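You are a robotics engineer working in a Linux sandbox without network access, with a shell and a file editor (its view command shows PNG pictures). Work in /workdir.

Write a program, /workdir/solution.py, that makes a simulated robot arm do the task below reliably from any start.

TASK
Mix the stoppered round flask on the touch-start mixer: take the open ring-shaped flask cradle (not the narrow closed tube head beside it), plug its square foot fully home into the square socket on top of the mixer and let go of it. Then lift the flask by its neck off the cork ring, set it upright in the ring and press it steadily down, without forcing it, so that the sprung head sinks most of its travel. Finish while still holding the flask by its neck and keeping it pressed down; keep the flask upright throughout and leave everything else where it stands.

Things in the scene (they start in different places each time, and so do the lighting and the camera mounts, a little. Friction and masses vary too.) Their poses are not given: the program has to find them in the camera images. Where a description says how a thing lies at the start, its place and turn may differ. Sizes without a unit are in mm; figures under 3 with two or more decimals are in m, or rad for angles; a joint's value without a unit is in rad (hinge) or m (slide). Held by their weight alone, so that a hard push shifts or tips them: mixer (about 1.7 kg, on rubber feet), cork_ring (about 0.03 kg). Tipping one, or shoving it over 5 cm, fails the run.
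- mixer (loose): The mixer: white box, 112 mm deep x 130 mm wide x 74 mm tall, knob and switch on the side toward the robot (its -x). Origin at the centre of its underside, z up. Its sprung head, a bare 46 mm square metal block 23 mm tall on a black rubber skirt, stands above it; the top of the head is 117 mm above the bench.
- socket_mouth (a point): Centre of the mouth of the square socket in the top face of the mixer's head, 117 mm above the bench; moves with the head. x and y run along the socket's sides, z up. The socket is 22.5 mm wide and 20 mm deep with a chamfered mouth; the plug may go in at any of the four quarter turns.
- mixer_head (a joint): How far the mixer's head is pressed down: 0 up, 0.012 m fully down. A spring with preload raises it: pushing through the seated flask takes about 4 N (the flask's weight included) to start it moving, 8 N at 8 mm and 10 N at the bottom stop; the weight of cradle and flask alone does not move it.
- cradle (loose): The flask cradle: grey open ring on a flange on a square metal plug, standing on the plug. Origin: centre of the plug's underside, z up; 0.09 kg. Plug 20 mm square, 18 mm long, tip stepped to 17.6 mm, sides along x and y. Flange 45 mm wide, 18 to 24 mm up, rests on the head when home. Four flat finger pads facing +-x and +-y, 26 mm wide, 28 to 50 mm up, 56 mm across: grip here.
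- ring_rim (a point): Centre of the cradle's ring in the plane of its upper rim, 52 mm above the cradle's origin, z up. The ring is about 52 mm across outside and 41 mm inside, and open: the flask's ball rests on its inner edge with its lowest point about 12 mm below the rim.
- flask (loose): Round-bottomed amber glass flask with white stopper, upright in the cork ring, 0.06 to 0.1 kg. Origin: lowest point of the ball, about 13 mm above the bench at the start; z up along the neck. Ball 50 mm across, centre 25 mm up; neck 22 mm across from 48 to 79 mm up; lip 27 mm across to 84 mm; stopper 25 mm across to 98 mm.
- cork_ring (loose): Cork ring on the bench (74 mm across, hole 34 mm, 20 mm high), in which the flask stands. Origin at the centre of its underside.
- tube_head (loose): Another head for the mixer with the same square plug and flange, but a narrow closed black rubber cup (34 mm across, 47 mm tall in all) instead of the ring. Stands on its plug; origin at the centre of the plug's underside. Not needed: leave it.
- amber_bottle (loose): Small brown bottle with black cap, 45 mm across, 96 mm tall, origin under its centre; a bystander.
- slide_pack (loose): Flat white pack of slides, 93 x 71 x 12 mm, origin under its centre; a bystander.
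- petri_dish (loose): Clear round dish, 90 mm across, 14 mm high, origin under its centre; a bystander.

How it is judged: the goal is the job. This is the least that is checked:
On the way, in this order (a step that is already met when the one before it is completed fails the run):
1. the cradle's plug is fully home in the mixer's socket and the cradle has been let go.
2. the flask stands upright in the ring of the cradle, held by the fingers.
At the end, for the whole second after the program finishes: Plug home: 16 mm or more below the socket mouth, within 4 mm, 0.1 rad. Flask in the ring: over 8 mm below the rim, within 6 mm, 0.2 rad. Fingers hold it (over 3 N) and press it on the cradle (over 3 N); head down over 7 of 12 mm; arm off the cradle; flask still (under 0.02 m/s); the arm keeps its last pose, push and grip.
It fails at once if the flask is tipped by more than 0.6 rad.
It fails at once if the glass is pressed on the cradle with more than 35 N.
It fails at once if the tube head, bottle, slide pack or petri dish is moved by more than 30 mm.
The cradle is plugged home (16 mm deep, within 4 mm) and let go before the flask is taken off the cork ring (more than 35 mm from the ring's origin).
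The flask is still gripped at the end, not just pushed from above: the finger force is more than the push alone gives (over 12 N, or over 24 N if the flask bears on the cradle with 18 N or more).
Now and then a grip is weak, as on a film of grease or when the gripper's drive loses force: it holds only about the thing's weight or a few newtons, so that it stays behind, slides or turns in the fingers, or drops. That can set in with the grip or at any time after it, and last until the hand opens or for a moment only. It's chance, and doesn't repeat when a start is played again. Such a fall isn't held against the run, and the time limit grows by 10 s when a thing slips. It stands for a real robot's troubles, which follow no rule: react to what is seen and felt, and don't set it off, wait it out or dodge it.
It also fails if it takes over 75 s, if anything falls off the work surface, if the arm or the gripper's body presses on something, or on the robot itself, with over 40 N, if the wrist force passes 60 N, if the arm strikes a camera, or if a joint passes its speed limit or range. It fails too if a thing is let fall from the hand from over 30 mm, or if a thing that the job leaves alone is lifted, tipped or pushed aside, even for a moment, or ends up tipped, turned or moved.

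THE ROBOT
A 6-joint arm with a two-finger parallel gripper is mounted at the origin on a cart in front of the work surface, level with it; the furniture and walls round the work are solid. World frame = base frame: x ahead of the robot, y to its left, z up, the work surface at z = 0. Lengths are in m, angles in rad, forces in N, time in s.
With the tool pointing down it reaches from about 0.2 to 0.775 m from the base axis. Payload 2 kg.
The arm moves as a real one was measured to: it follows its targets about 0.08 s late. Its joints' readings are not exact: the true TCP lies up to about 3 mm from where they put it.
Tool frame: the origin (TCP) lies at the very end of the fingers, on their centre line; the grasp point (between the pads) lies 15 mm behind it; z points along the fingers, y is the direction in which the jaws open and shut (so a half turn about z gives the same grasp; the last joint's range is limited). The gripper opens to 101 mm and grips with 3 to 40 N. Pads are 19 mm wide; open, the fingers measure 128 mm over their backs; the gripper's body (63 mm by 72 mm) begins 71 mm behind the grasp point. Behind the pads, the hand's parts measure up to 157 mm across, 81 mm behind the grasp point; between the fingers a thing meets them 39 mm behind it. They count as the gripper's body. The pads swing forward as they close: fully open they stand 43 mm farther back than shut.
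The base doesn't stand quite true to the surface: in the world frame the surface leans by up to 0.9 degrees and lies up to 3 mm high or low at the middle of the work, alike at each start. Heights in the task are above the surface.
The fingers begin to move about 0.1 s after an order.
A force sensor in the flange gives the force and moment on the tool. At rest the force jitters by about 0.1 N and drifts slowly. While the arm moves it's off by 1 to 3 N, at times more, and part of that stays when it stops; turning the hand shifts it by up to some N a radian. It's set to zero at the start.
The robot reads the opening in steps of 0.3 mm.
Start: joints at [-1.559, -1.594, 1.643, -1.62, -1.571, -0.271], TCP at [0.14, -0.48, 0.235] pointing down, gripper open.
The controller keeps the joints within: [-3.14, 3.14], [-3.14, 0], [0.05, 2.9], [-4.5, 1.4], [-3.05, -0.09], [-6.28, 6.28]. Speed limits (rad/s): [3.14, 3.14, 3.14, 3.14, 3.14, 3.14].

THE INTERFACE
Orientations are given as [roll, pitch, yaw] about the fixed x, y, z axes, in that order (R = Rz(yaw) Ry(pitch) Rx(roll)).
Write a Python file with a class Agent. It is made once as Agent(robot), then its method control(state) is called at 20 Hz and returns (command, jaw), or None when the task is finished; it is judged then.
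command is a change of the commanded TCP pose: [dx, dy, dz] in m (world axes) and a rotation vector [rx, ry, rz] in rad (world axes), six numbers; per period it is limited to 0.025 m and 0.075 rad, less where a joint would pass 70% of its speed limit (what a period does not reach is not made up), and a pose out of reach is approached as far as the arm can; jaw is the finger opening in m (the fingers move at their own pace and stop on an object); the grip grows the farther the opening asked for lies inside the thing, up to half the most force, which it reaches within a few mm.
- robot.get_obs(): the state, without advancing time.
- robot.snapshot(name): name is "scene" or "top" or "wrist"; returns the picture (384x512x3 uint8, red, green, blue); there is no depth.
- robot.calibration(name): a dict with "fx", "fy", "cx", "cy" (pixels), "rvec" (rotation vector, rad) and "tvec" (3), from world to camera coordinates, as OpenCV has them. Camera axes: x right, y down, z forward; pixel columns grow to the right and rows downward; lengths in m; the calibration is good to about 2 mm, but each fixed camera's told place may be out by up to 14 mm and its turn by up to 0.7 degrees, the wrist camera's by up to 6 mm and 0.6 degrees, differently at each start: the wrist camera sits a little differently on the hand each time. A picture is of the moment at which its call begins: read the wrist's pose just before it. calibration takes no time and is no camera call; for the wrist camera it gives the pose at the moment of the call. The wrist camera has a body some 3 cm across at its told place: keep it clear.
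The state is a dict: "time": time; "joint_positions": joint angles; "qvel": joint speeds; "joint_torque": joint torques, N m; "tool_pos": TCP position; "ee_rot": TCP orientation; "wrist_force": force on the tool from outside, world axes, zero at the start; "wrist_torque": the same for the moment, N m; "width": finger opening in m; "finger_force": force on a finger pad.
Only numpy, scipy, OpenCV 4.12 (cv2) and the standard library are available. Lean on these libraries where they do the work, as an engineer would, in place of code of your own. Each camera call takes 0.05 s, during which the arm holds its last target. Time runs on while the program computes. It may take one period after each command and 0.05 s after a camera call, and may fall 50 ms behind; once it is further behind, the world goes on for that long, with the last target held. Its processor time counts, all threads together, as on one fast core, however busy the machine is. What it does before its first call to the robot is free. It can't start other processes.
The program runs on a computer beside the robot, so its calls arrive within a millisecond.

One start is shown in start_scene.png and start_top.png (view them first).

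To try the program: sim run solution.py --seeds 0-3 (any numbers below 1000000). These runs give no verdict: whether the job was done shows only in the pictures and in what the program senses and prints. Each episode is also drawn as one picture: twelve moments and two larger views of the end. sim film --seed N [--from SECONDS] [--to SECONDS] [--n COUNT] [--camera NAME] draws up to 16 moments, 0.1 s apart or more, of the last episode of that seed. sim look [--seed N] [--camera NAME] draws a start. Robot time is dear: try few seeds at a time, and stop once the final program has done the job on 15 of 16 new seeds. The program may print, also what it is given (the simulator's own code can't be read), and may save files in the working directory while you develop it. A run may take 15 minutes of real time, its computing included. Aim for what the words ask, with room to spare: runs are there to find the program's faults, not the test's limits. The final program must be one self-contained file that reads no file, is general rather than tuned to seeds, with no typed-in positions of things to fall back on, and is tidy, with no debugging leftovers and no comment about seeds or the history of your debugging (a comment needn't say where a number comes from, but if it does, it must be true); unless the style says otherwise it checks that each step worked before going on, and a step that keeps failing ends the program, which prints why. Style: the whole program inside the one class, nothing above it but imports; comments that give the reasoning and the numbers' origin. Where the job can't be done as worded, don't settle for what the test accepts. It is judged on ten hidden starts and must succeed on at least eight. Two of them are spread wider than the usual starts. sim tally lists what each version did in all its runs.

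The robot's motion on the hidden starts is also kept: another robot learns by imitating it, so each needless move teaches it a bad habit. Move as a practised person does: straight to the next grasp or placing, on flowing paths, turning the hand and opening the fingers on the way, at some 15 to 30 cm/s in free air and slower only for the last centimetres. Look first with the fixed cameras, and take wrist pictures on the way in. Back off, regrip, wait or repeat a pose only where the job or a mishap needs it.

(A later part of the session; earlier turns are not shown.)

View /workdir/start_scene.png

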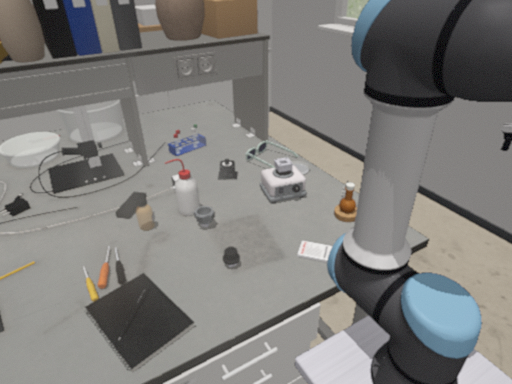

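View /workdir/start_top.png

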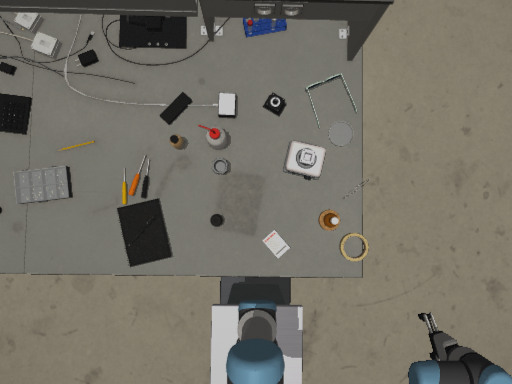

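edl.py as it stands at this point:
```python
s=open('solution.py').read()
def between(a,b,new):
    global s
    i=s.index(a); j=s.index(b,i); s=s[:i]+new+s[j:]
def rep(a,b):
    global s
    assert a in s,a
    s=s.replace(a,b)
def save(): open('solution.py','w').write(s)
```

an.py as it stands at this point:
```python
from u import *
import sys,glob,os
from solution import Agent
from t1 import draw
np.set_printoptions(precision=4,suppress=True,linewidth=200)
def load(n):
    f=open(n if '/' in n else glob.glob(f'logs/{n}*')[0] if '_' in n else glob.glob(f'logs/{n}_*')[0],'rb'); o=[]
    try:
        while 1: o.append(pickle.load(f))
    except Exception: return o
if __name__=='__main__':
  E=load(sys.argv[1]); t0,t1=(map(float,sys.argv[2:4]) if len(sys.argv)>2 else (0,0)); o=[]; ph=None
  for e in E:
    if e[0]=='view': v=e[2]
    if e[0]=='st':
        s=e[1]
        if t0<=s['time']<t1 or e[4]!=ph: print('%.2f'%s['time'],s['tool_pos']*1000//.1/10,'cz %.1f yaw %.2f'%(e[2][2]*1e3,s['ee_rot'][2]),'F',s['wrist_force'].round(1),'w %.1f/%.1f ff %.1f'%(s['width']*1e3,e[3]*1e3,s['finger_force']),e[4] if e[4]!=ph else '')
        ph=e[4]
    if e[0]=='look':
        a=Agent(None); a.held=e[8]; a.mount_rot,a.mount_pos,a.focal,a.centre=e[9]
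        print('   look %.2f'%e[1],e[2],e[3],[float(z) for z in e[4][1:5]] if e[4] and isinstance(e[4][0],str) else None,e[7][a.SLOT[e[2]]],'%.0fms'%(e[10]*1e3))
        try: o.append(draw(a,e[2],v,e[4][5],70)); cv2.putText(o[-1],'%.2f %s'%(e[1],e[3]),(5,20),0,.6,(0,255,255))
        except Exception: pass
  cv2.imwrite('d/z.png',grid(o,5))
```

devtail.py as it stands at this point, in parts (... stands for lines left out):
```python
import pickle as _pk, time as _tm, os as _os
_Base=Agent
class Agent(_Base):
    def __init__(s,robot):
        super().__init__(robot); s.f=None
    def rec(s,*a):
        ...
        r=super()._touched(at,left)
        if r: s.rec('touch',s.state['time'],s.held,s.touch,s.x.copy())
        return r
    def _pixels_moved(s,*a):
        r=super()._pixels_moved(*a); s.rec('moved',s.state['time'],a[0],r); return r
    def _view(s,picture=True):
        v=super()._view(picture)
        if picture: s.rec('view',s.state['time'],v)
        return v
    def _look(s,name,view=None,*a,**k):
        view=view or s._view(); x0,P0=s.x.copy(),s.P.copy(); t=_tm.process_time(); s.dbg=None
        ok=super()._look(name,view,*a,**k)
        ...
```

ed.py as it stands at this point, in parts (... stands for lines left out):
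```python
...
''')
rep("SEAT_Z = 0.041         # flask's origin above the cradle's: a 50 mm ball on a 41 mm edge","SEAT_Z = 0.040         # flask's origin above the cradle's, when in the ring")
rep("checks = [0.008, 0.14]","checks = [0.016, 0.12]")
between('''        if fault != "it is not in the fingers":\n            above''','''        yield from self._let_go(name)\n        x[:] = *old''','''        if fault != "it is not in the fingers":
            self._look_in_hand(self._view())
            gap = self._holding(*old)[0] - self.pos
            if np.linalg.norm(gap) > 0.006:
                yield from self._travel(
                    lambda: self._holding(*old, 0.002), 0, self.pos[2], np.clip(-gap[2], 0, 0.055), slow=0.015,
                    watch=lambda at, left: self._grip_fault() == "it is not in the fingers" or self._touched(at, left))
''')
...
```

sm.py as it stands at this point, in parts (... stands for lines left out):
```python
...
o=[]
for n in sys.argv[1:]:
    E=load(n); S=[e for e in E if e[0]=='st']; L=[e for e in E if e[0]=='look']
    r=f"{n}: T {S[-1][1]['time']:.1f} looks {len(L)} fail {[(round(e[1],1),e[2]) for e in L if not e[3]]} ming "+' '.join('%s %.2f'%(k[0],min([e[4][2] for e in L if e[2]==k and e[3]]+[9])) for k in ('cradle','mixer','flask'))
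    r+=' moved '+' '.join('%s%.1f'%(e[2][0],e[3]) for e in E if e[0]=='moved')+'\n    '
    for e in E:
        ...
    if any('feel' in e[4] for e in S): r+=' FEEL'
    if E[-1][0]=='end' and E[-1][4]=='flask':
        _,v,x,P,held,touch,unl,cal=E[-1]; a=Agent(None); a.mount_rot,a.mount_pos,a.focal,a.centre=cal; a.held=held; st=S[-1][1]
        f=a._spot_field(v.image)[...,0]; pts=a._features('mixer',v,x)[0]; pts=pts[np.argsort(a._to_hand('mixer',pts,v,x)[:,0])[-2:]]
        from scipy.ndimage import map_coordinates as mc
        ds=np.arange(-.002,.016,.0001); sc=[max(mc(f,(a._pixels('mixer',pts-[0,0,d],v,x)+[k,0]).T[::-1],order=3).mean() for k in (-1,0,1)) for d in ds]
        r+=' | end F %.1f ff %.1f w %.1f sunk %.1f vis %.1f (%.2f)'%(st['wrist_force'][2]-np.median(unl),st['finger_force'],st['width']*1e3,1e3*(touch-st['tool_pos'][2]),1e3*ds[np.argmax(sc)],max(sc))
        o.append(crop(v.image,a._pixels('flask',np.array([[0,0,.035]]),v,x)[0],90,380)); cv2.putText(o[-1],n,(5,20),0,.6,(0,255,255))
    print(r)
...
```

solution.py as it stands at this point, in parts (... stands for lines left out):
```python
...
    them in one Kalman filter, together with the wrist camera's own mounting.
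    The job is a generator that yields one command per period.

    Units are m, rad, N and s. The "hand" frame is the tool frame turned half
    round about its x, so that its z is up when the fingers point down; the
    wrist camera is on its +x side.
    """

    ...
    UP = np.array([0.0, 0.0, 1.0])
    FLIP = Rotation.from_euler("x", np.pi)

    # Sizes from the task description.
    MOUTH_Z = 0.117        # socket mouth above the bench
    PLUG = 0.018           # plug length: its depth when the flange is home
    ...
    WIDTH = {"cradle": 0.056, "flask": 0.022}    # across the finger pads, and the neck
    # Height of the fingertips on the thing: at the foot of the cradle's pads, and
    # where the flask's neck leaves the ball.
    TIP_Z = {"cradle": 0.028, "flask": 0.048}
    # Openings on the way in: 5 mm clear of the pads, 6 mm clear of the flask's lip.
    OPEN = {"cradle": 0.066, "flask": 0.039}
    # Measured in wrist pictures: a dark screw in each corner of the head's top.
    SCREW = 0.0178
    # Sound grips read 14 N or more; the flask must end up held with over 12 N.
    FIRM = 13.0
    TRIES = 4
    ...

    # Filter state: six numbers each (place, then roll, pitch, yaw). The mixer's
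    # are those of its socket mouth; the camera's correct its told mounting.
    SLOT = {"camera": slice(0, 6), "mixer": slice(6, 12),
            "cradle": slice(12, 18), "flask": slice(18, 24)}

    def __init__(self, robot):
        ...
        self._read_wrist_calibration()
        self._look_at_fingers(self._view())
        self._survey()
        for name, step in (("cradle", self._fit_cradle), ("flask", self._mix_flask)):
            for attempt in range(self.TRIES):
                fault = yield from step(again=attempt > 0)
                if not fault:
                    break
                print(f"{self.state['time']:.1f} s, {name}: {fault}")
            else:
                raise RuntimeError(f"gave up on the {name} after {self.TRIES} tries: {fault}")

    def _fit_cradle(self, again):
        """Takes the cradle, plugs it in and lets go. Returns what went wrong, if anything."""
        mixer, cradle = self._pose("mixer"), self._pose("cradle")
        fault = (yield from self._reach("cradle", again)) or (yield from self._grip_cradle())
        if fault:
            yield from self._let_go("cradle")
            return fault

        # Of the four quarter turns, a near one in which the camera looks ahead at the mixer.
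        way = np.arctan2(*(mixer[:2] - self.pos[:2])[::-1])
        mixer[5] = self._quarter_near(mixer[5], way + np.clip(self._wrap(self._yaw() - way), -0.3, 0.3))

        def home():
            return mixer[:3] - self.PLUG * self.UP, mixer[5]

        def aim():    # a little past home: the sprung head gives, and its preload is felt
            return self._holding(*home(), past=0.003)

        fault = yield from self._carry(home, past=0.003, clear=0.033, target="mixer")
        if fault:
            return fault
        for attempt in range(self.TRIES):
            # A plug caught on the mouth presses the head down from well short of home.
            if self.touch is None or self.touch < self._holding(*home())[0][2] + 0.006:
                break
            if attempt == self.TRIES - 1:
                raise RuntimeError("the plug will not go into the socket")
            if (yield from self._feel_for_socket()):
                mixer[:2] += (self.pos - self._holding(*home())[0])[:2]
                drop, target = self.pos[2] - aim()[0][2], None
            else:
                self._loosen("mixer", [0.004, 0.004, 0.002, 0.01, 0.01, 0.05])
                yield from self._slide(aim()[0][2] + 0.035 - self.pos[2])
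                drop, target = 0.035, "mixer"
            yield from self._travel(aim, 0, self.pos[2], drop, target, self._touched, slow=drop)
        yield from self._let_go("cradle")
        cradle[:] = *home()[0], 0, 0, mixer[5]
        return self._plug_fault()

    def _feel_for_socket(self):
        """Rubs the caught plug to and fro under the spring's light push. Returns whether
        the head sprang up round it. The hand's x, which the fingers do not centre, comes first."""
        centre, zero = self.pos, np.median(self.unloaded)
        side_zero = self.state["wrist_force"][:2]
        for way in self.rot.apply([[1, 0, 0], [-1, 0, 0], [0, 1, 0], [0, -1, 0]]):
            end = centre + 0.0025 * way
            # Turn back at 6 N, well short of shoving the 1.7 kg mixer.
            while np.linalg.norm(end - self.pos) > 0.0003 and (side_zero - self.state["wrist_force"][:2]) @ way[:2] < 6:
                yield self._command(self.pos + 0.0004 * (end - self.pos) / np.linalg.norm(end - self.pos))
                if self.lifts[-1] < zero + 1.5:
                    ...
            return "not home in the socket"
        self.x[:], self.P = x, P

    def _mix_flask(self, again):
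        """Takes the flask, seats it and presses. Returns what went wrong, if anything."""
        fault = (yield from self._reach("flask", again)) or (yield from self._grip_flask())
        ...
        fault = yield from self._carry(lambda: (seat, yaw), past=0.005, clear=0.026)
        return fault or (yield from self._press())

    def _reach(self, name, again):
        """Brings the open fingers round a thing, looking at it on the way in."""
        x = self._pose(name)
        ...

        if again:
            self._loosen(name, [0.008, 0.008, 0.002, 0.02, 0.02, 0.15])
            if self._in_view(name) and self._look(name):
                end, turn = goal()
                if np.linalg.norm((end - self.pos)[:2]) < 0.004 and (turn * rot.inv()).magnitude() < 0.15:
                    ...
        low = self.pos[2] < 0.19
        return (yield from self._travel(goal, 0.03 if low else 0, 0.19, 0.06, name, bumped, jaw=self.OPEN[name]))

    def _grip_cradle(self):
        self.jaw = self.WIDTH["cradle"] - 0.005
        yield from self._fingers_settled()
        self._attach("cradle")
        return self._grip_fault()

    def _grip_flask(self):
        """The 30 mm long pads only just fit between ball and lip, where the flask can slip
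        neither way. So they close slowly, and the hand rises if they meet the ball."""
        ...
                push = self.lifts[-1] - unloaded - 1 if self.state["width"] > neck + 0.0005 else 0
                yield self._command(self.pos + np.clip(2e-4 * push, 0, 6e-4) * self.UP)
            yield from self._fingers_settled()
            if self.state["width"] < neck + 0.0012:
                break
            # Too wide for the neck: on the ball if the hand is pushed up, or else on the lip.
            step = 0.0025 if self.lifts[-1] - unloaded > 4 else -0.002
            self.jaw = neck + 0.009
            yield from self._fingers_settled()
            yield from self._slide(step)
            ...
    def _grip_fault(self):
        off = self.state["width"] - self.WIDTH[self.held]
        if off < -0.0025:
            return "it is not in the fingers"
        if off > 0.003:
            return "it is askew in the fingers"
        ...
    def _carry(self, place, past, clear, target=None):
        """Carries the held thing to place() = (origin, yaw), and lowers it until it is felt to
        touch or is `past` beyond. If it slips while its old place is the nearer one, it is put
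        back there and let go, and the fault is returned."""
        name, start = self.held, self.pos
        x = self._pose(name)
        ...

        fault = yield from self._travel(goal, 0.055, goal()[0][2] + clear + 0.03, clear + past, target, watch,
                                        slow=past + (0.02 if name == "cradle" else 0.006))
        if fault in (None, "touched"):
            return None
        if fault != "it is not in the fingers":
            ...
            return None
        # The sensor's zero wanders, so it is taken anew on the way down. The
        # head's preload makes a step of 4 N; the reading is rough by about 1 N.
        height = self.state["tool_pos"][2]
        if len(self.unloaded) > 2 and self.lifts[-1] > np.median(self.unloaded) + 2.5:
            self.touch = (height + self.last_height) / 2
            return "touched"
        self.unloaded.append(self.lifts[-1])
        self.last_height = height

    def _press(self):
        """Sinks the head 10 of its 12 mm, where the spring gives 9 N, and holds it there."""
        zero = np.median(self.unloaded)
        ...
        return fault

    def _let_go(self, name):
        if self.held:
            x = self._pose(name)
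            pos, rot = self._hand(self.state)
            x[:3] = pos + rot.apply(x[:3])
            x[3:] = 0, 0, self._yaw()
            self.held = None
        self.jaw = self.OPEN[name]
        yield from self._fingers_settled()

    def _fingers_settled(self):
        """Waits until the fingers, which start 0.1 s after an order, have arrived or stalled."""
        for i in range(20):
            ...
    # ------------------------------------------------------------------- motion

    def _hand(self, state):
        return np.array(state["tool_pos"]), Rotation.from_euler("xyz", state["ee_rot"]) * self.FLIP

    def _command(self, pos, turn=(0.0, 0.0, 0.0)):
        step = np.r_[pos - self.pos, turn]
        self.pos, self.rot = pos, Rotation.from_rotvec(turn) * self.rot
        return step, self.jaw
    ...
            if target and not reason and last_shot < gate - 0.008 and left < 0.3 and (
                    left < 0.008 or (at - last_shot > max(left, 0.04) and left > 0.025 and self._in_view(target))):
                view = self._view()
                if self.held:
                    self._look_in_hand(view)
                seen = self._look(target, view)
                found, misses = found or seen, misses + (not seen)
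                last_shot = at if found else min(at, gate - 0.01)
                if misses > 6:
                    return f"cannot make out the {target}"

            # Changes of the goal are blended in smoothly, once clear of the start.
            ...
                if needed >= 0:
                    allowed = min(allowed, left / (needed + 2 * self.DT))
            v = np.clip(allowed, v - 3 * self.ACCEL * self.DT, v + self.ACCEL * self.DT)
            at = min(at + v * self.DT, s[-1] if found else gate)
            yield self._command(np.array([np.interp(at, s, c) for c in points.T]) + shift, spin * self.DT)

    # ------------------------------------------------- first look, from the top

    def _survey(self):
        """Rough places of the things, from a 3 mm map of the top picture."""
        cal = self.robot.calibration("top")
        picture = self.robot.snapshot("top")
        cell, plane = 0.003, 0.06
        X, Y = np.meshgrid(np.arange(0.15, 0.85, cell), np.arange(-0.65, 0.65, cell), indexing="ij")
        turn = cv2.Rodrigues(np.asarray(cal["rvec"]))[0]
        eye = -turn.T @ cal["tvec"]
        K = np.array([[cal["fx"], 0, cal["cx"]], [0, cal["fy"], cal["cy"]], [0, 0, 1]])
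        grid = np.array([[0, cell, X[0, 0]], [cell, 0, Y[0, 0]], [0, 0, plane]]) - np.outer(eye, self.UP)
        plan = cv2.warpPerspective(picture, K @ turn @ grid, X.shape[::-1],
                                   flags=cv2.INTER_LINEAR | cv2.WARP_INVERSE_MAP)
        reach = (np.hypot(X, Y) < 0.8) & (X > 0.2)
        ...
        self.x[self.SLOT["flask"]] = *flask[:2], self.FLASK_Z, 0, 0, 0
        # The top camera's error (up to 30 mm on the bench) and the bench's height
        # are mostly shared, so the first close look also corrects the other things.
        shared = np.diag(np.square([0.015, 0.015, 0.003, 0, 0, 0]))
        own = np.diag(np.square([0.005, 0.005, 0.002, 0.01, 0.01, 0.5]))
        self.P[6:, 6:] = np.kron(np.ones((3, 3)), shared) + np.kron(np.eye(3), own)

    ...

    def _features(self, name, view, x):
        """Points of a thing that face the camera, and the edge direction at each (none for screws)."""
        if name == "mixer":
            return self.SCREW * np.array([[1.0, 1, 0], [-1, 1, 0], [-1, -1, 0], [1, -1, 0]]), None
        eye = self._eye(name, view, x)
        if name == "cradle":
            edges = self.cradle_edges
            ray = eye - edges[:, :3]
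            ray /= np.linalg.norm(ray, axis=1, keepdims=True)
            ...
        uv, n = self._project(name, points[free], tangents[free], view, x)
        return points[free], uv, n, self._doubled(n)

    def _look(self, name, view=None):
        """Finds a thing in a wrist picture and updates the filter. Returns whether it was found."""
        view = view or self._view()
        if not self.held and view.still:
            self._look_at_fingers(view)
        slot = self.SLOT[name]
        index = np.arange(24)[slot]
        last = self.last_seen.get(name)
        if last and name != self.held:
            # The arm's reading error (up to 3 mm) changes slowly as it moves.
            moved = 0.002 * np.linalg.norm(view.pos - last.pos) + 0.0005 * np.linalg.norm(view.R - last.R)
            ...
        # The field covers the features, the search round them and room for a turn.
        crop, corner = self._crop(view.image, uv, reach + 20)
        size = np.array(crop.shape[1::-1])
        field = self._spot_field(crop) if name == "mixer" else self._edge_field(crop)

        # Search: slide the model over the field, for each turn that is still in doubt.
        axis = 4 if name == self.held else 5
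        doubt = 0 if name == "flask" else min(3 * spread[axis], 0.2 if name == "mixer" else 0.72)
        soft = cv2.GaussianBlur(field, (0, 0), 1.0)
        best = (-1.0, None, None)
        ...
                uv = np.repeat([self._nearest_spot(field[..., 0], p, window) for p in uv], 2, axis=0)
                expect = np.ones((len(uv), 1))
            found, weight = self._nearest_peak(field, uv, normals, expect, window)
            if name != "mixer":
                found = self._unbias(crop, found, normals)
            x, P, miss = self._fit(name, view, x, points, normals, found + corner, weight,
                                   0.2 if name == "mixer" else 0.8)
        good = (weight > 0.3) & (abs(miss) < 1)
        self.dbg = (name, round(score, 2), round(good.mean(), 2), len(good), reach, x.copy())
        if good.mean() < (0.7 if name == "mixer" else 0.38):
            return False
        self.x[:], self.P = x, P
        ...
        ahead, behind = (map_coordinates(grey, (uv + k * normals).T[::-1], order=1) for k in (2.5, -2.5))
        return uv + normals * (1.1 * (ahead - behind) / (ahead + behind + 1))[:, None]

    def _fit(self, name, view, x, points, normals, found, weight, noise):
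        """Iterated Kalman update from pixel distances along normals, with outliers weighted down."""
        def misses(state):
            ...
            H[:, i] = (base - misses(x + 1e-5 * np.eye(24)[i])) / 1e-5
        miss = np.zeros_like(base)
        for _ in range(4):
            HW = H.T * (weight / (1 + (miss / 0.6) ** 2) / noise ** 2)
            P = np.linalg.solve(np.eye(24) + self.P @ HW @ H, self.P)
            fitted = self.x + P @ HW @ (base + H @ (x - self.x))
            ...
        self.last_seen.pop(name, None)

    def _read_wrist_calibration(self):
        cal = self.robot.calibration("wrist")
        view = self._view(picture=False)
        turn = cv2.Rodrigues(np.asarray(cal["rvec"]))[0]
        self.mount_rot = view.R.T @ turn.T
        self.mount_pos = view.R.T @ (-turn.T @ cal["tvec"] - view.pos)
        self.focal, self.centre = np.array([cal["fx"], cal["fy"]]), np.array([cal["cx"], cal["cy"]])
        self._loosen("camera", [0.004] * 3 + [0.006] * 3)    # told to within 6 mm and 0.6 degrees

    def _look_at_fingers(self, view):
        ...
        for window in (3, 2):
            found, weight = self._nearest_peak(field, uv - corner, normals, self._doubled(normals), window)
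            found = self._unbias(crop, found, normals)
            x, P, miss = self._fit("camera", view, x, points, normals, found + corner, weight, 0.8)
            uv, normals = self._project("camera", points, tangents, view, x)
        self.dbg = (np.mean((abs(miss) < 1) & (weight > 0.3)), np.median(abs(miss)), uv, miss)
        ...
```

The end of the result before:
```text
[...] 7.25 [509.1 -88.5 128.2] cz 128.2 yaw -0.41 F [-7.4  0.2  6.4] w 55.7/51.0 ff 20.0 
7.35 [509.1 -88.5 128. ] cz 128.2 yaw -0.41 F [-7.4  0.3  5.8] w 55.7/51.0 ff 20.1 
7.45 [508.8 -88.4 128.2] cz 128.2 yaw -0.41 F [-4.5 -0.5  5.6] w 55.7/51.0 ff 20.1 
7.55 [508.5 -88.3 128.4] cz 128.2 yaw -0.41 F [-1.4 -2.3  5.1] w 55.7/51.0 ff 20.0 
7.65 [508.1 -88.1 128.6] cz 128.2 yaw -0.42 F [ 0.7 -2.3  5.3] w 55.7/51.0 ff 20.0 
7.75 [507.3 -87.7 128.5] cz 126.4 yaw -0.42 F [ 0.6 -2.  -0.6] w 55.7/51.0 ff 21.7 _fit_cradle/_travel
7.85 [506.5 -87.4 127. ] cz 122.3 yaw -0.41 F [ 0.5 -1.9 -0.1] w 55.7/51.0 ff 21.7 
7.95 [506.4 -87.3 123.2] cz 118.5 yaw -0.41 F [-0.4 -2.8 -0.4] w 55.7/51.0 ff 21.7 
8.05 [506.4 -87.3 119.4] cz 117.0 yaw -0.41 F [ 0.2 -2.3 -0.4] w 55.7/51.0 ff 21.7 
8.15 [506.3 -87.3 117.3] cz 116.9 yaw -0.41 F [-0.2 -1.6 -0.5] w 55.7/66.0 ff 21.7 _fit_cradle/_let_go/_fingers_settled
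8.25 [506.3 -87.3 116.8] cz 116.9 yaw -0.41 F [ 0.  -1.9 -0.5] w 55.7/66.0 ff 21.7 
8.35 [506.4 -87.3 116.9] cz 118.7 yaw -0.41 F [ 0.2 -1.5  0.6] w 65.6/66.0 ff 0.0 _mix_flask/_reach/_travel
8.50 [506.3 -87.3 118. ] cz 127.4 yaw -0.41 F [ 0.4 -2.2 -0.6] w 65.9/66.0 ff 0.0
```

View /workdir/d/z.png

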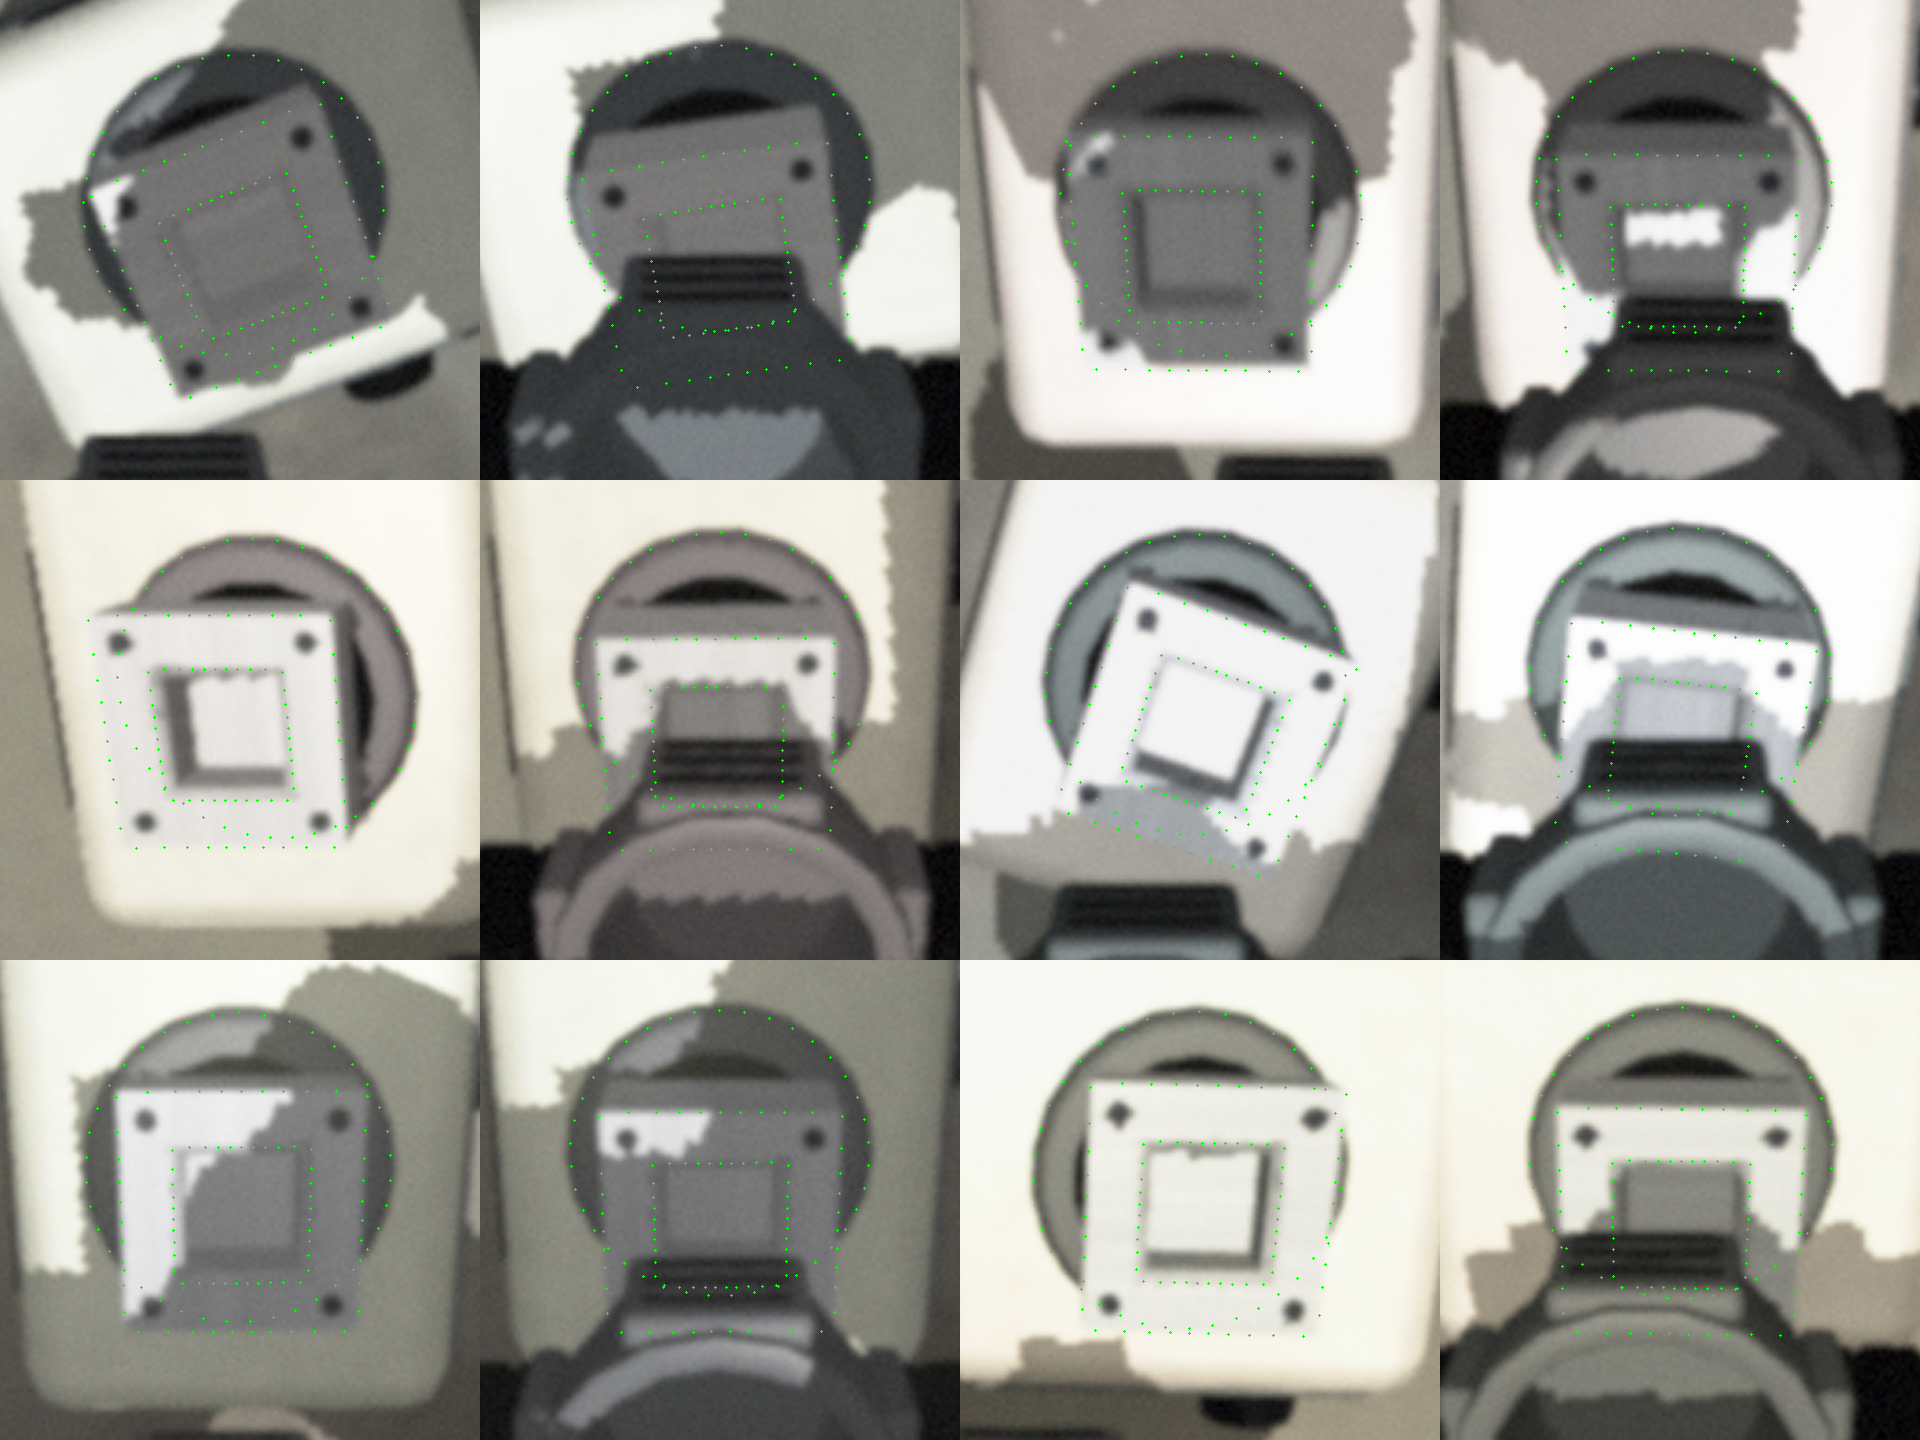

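```bash
cd /workdir; cat > ed.py <<'E'
from edl import *
rep('''    Units are m, rad, N and s. The "hand"''','''    Units are m, rad, N and s. Poses are kept in the bench's frame: the world
    frame, leaned and lowered to lie in the surface. The "hand"''')
rep('''The "hand" frame is the tool frame turned half
    round about its x, so that its z is up when the fingers point down; the
    wrist camera is on its +x side.''','''The "hand" frame is the
    tool frame turned half round about its x, so that its z is up when the
    fingers point down; the wrist camera is on its +x side.''')
rep('''    # Sizes from the task''','''    # The surface's lean and its height under the base, alike at each start; measured
    # from the heights and tilts of things in wrist pictures. A hand that is not
    # square to it would hold the plug 0.7 mm aside, with only 1.25 mm of play.
    LEAN = Rotation.from_rotvec([-0.0115, -0.0098, 0.0])
    BENCH = np.array([0.0, 0.0, -0.007])

    # Sizes from the task''')
between("    # Measured in wrist pictures: a dark screw","    # Sound grips",'''    # Measured in wrist pictures: a dark screw stands a little proud in each corner of
    # the head's top, and a dark collar lies round the skirt on the mixer's lid.
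    SCREWS = np.array([[x, y, 0.0007] for x in (-0.0178, 0.0178) for y in (-0.0178, 0.0178)])
    COLLAR = 0.0345
''')
rep('"mixer": slice(6, 12),\n','"mixer": slice(6, 12), "screws": slice(6, 12),\n')
rep('"flask": 0.048}','"flask": 0.0477}')
rep('''        return np.array(state["tool_pos"]), Rotation.from_euler("xyz", state["ee_rot"]) * self.FLIP''',
'''        return (self.LEAN.inv().apply(state["tool_pos"] - self.BENCH),
                self.LEAN.inv() * Rotation.from_euler("xyz", state["ee_rot"]) * self.FLIP)''')
rep("step = np.r_[pos - self.pos, turn]","step = self.LEAN.apply([pos - self.pos, turn]).ravel()")
rep('height = self.state["tool_pos"][2]','height = self._hand(self.state)[0][2]')
between('''        cal = self.robot.calibration("top")''','''        picture =''','''        K, axes, eye = self._camera("top")
''')
between("        turn = cv2.Rodrigues(np.asarray(cal","        grid = np","")
rep("K @ turn @ grid","K @ axes.T @ grid")
between('''        cal = self.robot.calibration("wrist")''','''        self._loosen("camera"''','''        K, axes, eye = self._camera("wrist")
        view = self._view(picture=False)
        self.mount_rot, self.mount_pos = view.R.T @ axes, view.R.T @ (eye - view.pos)
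        self.focal, self.centre = K.diagonal()[:2], K[:2, 2]
''')
rep("    def _survey(self):",'''    def _camera(self, name):
        """A camera's matrix, and its told axes and place."""
        cal = self.robot.calibration(name)
        axes = Rotation.from_rotvec(np.ravel(cal["rvec"])).inv()
        eye = self.LEAN.inv().apply(-axes.apply(np.ravel(cal["tvec"])) - self.BENCH)
        K = np.array([[cal["fx"], 0, cal["cx"]], [0, cal["fy"], cal["cy"]], [0, 0, 1]])
        return K, (self.LEAN.inv() * axes).as_matrix(), eye

    def _survey(self):''')
rep("[0.015, 0.015, 0.003, 0, 0, 0]","[0.015, 0.015, 0.0015, 0, 0, 0]")
rep("[0.005, 0.005, 0.002, 0.01, 0.01, 0.5]","[0.005, 0.005, 0.0008, 0.004, 0.004, 0.5]")
between('''        if name == "mixer":\n            return self.SCREW''','''            edges = self.cradle_edges''','''        if name == "screws":
            return self.SCREWS, None
        eye = self._eye(name, view, x)
        if name == "mixer":
            # The head's top, and as much of the collar as the head's block does not hide.
            collar = self._arc(self.COLLAR, 0.074 - self.MOUTH_Z, np.linspace(0, 2 * np.pi, 60, endpoint=False))
            sight = (eye - collar[:, :3]) / (eye[2] - collar[:, 2:3])
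            hidden = [abs(collar[:, :2] + rise * sight[:, :2]).max(axis=1) < 0.025 for rise in (0.02, 0.032, 0.043)]
            corners = 0.023 * np.array([[1, 1, 0], [-1, 1, 0], [-1, -1, 0], [1, -1, 0]])
            edges = np.vstack([collar[~np.any(hidden, axis=0)]]
                              + [self._line(corners[i - 1], corners[i], 7) for i in range(4)])
        elif name == "cradle":
''')
rep('self._spot_field(crop) if name == "mixer"','self._spot_field(crop) if name == "screws"')
rep('0.2 if name == "mixer" else 0.72','0.72 if name == "cradle" else 0.2')
rep('if name != "mixer":\n                found','if name != "screws":\n                found')
rep('''0.2 if name == "mixer" else 0.8)''','''self.NOISE[name])''')
rep('(0.7 if name == "mixer" else 0.38)','(0.99 if name == "screws" else 0.38)')
rep('''    def __init__''','''    # Weights of measured points, as their noise in pixels. The mixer's large edges
    # survive motion blur and find it; its screws then place it.
    NOISE = {"camera": 0.8, "mixer": 3.0, "screws": 0.2, "cradle": 0.8, "flask": 0.8}

    def __init__''')
rep("found + corner, weight, 0.8)","found + corner, weight)")
rep("found + corner, weight,\n                                   self.NOISE[name])","found + corner, weight)")
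rep("found, weight, noise):","found, weight):"); rep("/ noise ** 2","/ self.NOISE[name] ** 2")
rep("        if last and name != self.held:","        if last and name not in (self.held, \"screws\"):")
rep('''        view = view or self._view()
        if not self.held and view.still:
            self._look_at_fingers(view)
''','')
rep("def _look(self, name, view=None):","def _look(self, name, view):")
rep("    def _pixels_moved",'''    def _locate(self, name, view):
        """Looks for a thing where it is expected, and then more widely. Returns whether
        it was seen well enough to go down on it."""
        if not self.held and view.still:
            self._look_at_fingers(view)
        seen = self._look(name, view)
        if not seen and name in self.last_seen:
            P, last_seen = self.P.copy(), dict(self.last_seen)
            self._loosen(name, [0.012, 0.012, 0.0015, 0.004, 0.004, 0.5])
            seen = self._look(name, view)
            if not seen:
                self.P, self.last_seen = P, last_seen
        return seen and (name != "mixer" or self._look("screws", view))

    def _pixels_moved''')
rep('''                if self.held:
                    self._look_in_hand(view)
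                seen = self._look(target, view)
                found, misses = found or seen, misses + (not seen)
                last_shot = at if found else min(at, gate - 0.01)
                if misses > 6:
                    return f"cannot make out the {target}"
''','''                if self.held and left < 0.008:
                    self._look_in_hand(view)
                seen = self._locate(target, view)
                misses += not seen
                # A last picture that fails is taken again; in the end, earlier ones must do.
                found = seen or (misses > 3 and target in self.last_seen)
                last_shot = at if found else min(at, gate - 0.01)
                if misses > 6:
                    return f"cannot make out the {target}"
''')
rep("at = min(at + v * self.DT, s[-1] if found else gate)","at = min(at + v * self.DT, s[-1] if found else max(at, gate))")
rep('self._in_view(name) and self._look(name):','self._in_view(name) and self._look(name, self._view()):')

between("        for name, step in ((","    def _feel_for_socket",'''        for name, step in (("cradle", self._fit_cradle), ("flask", self._mix_flask)):
            for attempt in range(self.TRIES):
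                fault = (yield from self._reach(name, again=attempt > 0)) or (yield from step())
                if not fault:
                    break
                self._report(name, fault)
                yield from self._let_go(self.OPEN[name])
            else:
                raise RuntimeError(f"gave up on the {name} after {self.TRIES} tries: {fault}")

    def _report(self, name, fault):
        print(f"{self.state['time']:.1f} s, {name}: {fault}")

    def _fit_cradle(self):
        """Grips the cradle, plugs it in and lets go. Returns what went wrong, if anything."""
        mixer, cradle = self._pose("mixer"), self._pose("cradle")
        self.jaw = self.WIDTH["cradle"] - 0.005
        yield from self._fingers_settled()
        self._attach("cradle")
        if fault := self._grip_fault():
            return fault

        # Of the four quarter turns, a near one in which the camera looks ahead at the mixer.
        way = np.arctan2(*(mixer[:2] - self.pos[:2])[::-1])
        mixer[5] = self._quarter_near(mixer[5], way + np.clip(self._wrap(self._yaw() - way), -0.3, 0.3))

        def home():
            return mixer[:3] - self.PLUG * self.UP, mixer[5]

        def aim():    # a little past home: the sprung head gives, and its preload is felt
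            return self._holding(*home(), past=0.003)

        if fault := (yield from self._carry(home, past=0.003, clear=0.033, target="mixer")):
            return fault
        for attempt in range(self.TRIES):
            # A plug caught on the mouth presses the head down from well short of home.
            yield from self._creep(0.004)
            if self.touch is None or self.touch < self._holding(*home())[0][2] + 0.006:
                break
            if attempt == self.TRIES - 1:
                raise RuntimeError("the plug will not go into the socket")
            self._report("cradle", "the plug caught on the mouth")
            if (yield from self._feel_for_socket()):
                mixer[:2] += (self.pos - self._holding(*home())[0])[:2]
                drop, target = self.pos[2] - aim()[0][2], None
            else:
                self._loosen("mixer", [0.012, 0.012, 0.0015, 0.004, 0.004, 0.1])
                yield from self._slide(aim()[0][2] + 0.036 - self.pos[2])
                drop, target = 0.036, "mixer"
            fault = yield from self._travel(aim, 0, self.pos[2], drop, target, self._touched, slow=drop)
            if fault not in (None, self.TOUCHED):
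                raise RuntimeError(fault)
        yield from self._let_go(self.OPEN["cradle"])
        cradle[:] = *home()[0], 0, 0, mixer[5]
        return self._plug_fault()

''')
rep("Turn back at 6 N, well short","Turn back at 4 N, well short"); rep("@ way[:2] < 6:","@ way[:2] < 4:")
between("    def _mix_flask","    def _reach",'''    def _mix_flask(self):
        """Grips the flask, seats it and presses. Returns what went wrong, if anything."""
        seat, yaw = self._pose("cradle")[:3] + self.SEAT_Z * self.UP, self._yaw()
        for _ in range(self.TRIES):
            seated = np.linalg.norm((self.pos - seat)[:2]) < 0.01
            fault = yield from self._grip_flask()
            if not fault and seated:    # just off the ring, to feel the contact anew
                yield from self._slide(0.005)
                yield from self._wait(0.15)
                self.touch, self.unloaded = None, []
            elif not fault:    # the ball has to clear a rim 12 mm above its seat
                fault = yield from self._carry(lambda: (seat, yaw), past=0.005, clear=0.026)
            fault = fault or (yield from self._press())
            if fault in (None, self.LOST):
                break
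            # The flask stands in the cork or the cradle, and may roll over if left
            # alone there: the fingers open only just past its lip and grip again.
            self._report("flask", fault)
            yield from self._let_go(self.WIDTH["flask"] + 0.009)
        return fault

''')
between("    def _grip_cradle","    def _grip_flask","")
between('''            if self.state["width"] < neck + 0.0012''','''            self.jaw = neck + 0.009''','''            # The soft pads read 0.4 to 0.7 mm under the neck's size when they lie on it.
            if self.state["width"] < neck + 0.0003:
                break
            # Too wide: on the ball if the hand is pushed up, or else on the lip.
            step = 0.002 if self.lifts[-1] - unloaded > 4 else -0.0025
''')
rep('return "it is not in the fingers"','return self.LOST'); rep('"it is not in the fingers"','self.LOST')
rep('return "touched"','return self.TOUCHED'); rep('(None, "touched")','(None, self.TOUCHED)')
rep("    TRIES = 4\n",'    TRIES = 4\n    LOST, TOUCHED = "it is not in the fingers", "touched"\n')
rep('''        if fault != self.LOST:
            self._look_in_hand''','''        if fault.startswith("cannot"):
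            raise RuntimeError(fault)
        if fault != self.LOST:
            self._look_in_hand''')
rep('''        yield from self._let_go(name)
        x[:] = *old[0], 0, 0, old[1]
        return fault
''','''        return self._grip_fault() if self._grip_fault() == self.LOST else fault
''')
rep("back there and let go, and the fault","back there, and the fault")
between("    def _press","    def _fingers_settled",'''    def _creep(self, depth):
        """Goes on down, by `depth` at most, if no contact has been felt yet."""
        for _ in range(round(depth / 0.0007)):
            if self.touch is not None or self._touched(1, -1):
                return
            yield from self._slide(-0.0007)

    def _press(self):
        """Sinks the head 10 of its 12 mm, where the spring gives 9 N, and holds it there."""
        yield from self._creep(0.012)
        if self.touch is None:
            raise RuntimeError("the flask does not meet the ring")
        zero = np.median(self.unloaded)
        depth = self.touch - 0.0113    # the arm and the pads give about 1.3 mm under 9 N
        while self.pos[2] > depth + 1e-4 and self.lifts[-1] - zero < 11 and not self._grip_fault():
            yield from self._slide(max(-0.001, depth - self.pos[2]))
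        # The spring's force confirms the depth: 8 N at 8 mm, 10 N at the stop.
        for _ in range(6):
            yield from self._wait(0.3)
            force = np.mean(list(self.lifts)[-3:]) - zero
            if fault := self._grip_fault():
                break
            if 8.1 < force < 10.5:
                return None
            yield from self._slide(0.001 if force > 9 else -0.001)
        else:
            fault = f"the push does not settle ({force:.1f} N)"
        # Take the push off before the fingers open, or the spring flicks the flask.
        while self.lifts[-1] - zero > 1.5 and self.pos[2] < self.touch + 0.003:
            yield from self._slide(0.001)
        return fault

    def _let_go(self, opening):
        if self.held:
            x = self._pose(self.held)
            pos, rot = self._hand(self.state)
            x[:3] = pos + rot.apply(x[:3])
            x[3:] = 0, 0, self._yaw()
            self.held = None
        self.jaw = opening
        yield from self._fingers_settled()

''')
save()
E
python3 ed.py; sed -i 's/def _look(s,name,view=None/def _look(s,name,view/' devtail.py; sed -i "s/a._features('mixer',v,x)\[0\]/a.SCREWS/; s/touch-st\['tool_pos'\]\[2\]/touch-v.pos[2]/; s/('cradle','mixer','flask'))/('cradle','mixer','screws','flask'))/" sm.py; sed -i 's/grid(o,5))/grid(o[:40],5))/' an.py
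cat > t11.py <<'E'
from an import *
# replay the mixer pictures of old logs through the new two-stage search
for n in range(6,22):
    E=load(str(n)); a=None; r=[]
    for e in E:
        if e[0]=='view': v=e[2]
        if e[0]=='look' and e[2]=='mixer' and e[1]<8.5:
            if a is None: a=Agent(None); a.held=e[8]; a.mount_rot,a.mount_pos,a.focal,a.centre=e[9]; a.x[:]=e[5]; a.P=e[6].copy()
            ok1=a._look('mixer',v); d=a.dbg; p=a.x[6:9].copy(); ok=ok1 and a._look('screws',v); r.append('%d%d s%.2f g%.2f %s'%(ok1,ok,d[1],d[2],((p-a.x[6:9])*1e3).round(1)))
            old=e[7][6:9]
    print(n,' | '.join(r),'vs old',((a.x[6:9]-old)*1e3).round(1))
E
python3 t11.py
```

```text
6 11 s0.51 g0.80 [-0.7 -0.3 -1.5] | 11 s0.63 g0.80 [ 0.1 -0.   0. ] | 11 s0.71 g0.71 [-0.1 -0.2 -0.4] vs old [ 0.  -0.  -0.6]
7 11 s0.56 g0.83 [ 0.1  0.2 -1. ] | 11 s0.64 g0.65 [-0.2 -0.3  0.5] | 11 s0.62 g0.73 [-0.1 -0.2 -0.3] vs old [-0.  -0.  -0.7]
8 11 s0.66 g0.76 [-0.3 -0.2 -1.3] | 11 s0.68 g0.81 [ 0.2 -0.2 -0.3] | 11 s0.71 g0.68 [ 0.1 -0.2 -0.2] vs old [ 0.  -0.  -0.7]
9 11 s0.63 g0.67 [0.7 0.3 0.5] | 11 s0.68 g0.71 [-0.  -0.1  0.1] | 11 s0.75 g0.69 [-0.1 -0.   0. ] vs old [-0.  -0.1 -0.4]
10 11 s0.66 g0.76 [ 0.4 -0.  -0.8] | 11 s0.64 g0.82 [-0.1 -0.3 -0.2] | 11 s0.73 g0.82 [-0.  -0.2 -0.3] vs old [ 0.   0.  -0.7]
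11 10 s0.58 g0.66 [0. 0. 0.] | 10 s0.58 g0.44 [0. 0. 0.] | 00 s0.68 g0.34 [0. 0. 0.] vs old [-1.  -2.3 -3.6]
12 11 s0.63 g0.77 [-0.5  0.1 -3.7] | 11 s0.69 g0.60 [0.4 0.1 1.3] | 11 s0.72 g0.80 [-0.1 -0.3 -0.6] vs old [-0.   0.  -0.6]
13 11 s0.54 g0.74 [-0.1  0.2 -0.8] | 11 s0.56 g0.58 [-0.1 -0.2  0. ] | 11 s0.67 g0.75 [ 0.1 -0.3 -0.4] vs old [-0.   0.  -0.7]
14 11 s0.72 g0.87 [0.5 0.2 1.1] | 11 s0.71 g0.92 [ 0.1 -0.1  0.6] | 11 s0.66 g0.68 [-0.1 -0.2 -0.1] | 11 s0.73 g0.92 [-0.1  0.1  0.1] vs old [-0.   0.  -0.6]
15 11 s0.59 g0.84 [ 0.1  0.2 -0.9] | 11 s0.63 g0.71 [-0.  -0.  -0.7] | 11 s0.68 g0.81 [-0.  -0.1  0.1] vs old [ 0.   0.  -0.6]
16 11 s0.51 g0.65 [-0.   0.2 -1.2] | 11 s0.63 g0.58 [-0.2 -0.1 -0.7] | 11 s0.64 g0.59 [-0.1 -0.1 -0.1] vs old [ 0.   0.1 -0.6]
17 10 s0.34 g0.51 [0. 0. 0.] | 10 s0.44 g0.45 [0. 0. 0.] | 11 s0.64 g0.75 [ 0.1 -0.8 -0.9] vs old [-0.2 -0.2  0.2]
18 11 s0.64 g0.89 [0.9 0.1 1.5] | 11 s0.64 g0.67 [-0.2 -0.2  0.2] | 11 s0.70 g0.77 [-0.1 -0.2 -0. ] vs old [-0.   0.1 -0.6]
19 11 s0.59 g0.73 [-0.3 -0.5 -3. ] | 11 s0.63 g0.76 [ 0.   0.  -0.1] | 11 s0.74 g0.83 [-0.1 -0.1 -0.1] vs old [-0.  -0.  -0.7]
20 11 s0.50 g0.63 [-0.3 -0.5 -2.1] | 11 s0.55 g0.66 [-0.1  0.1 -0.3] | 11 s0.63 g0.66 [-0.1 -0.6 -1. ] vs old [-0.  -0.  -0.7]
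21 00 s0.47 g0.32 [0. 0. 0.] | 10 s0.50 g0.47 [0. 0. 0.] | 11 s0.61 g0.79 [ 0.1 -0.2 -3.2] vs old [-10.3  -7.1   4.2]
```

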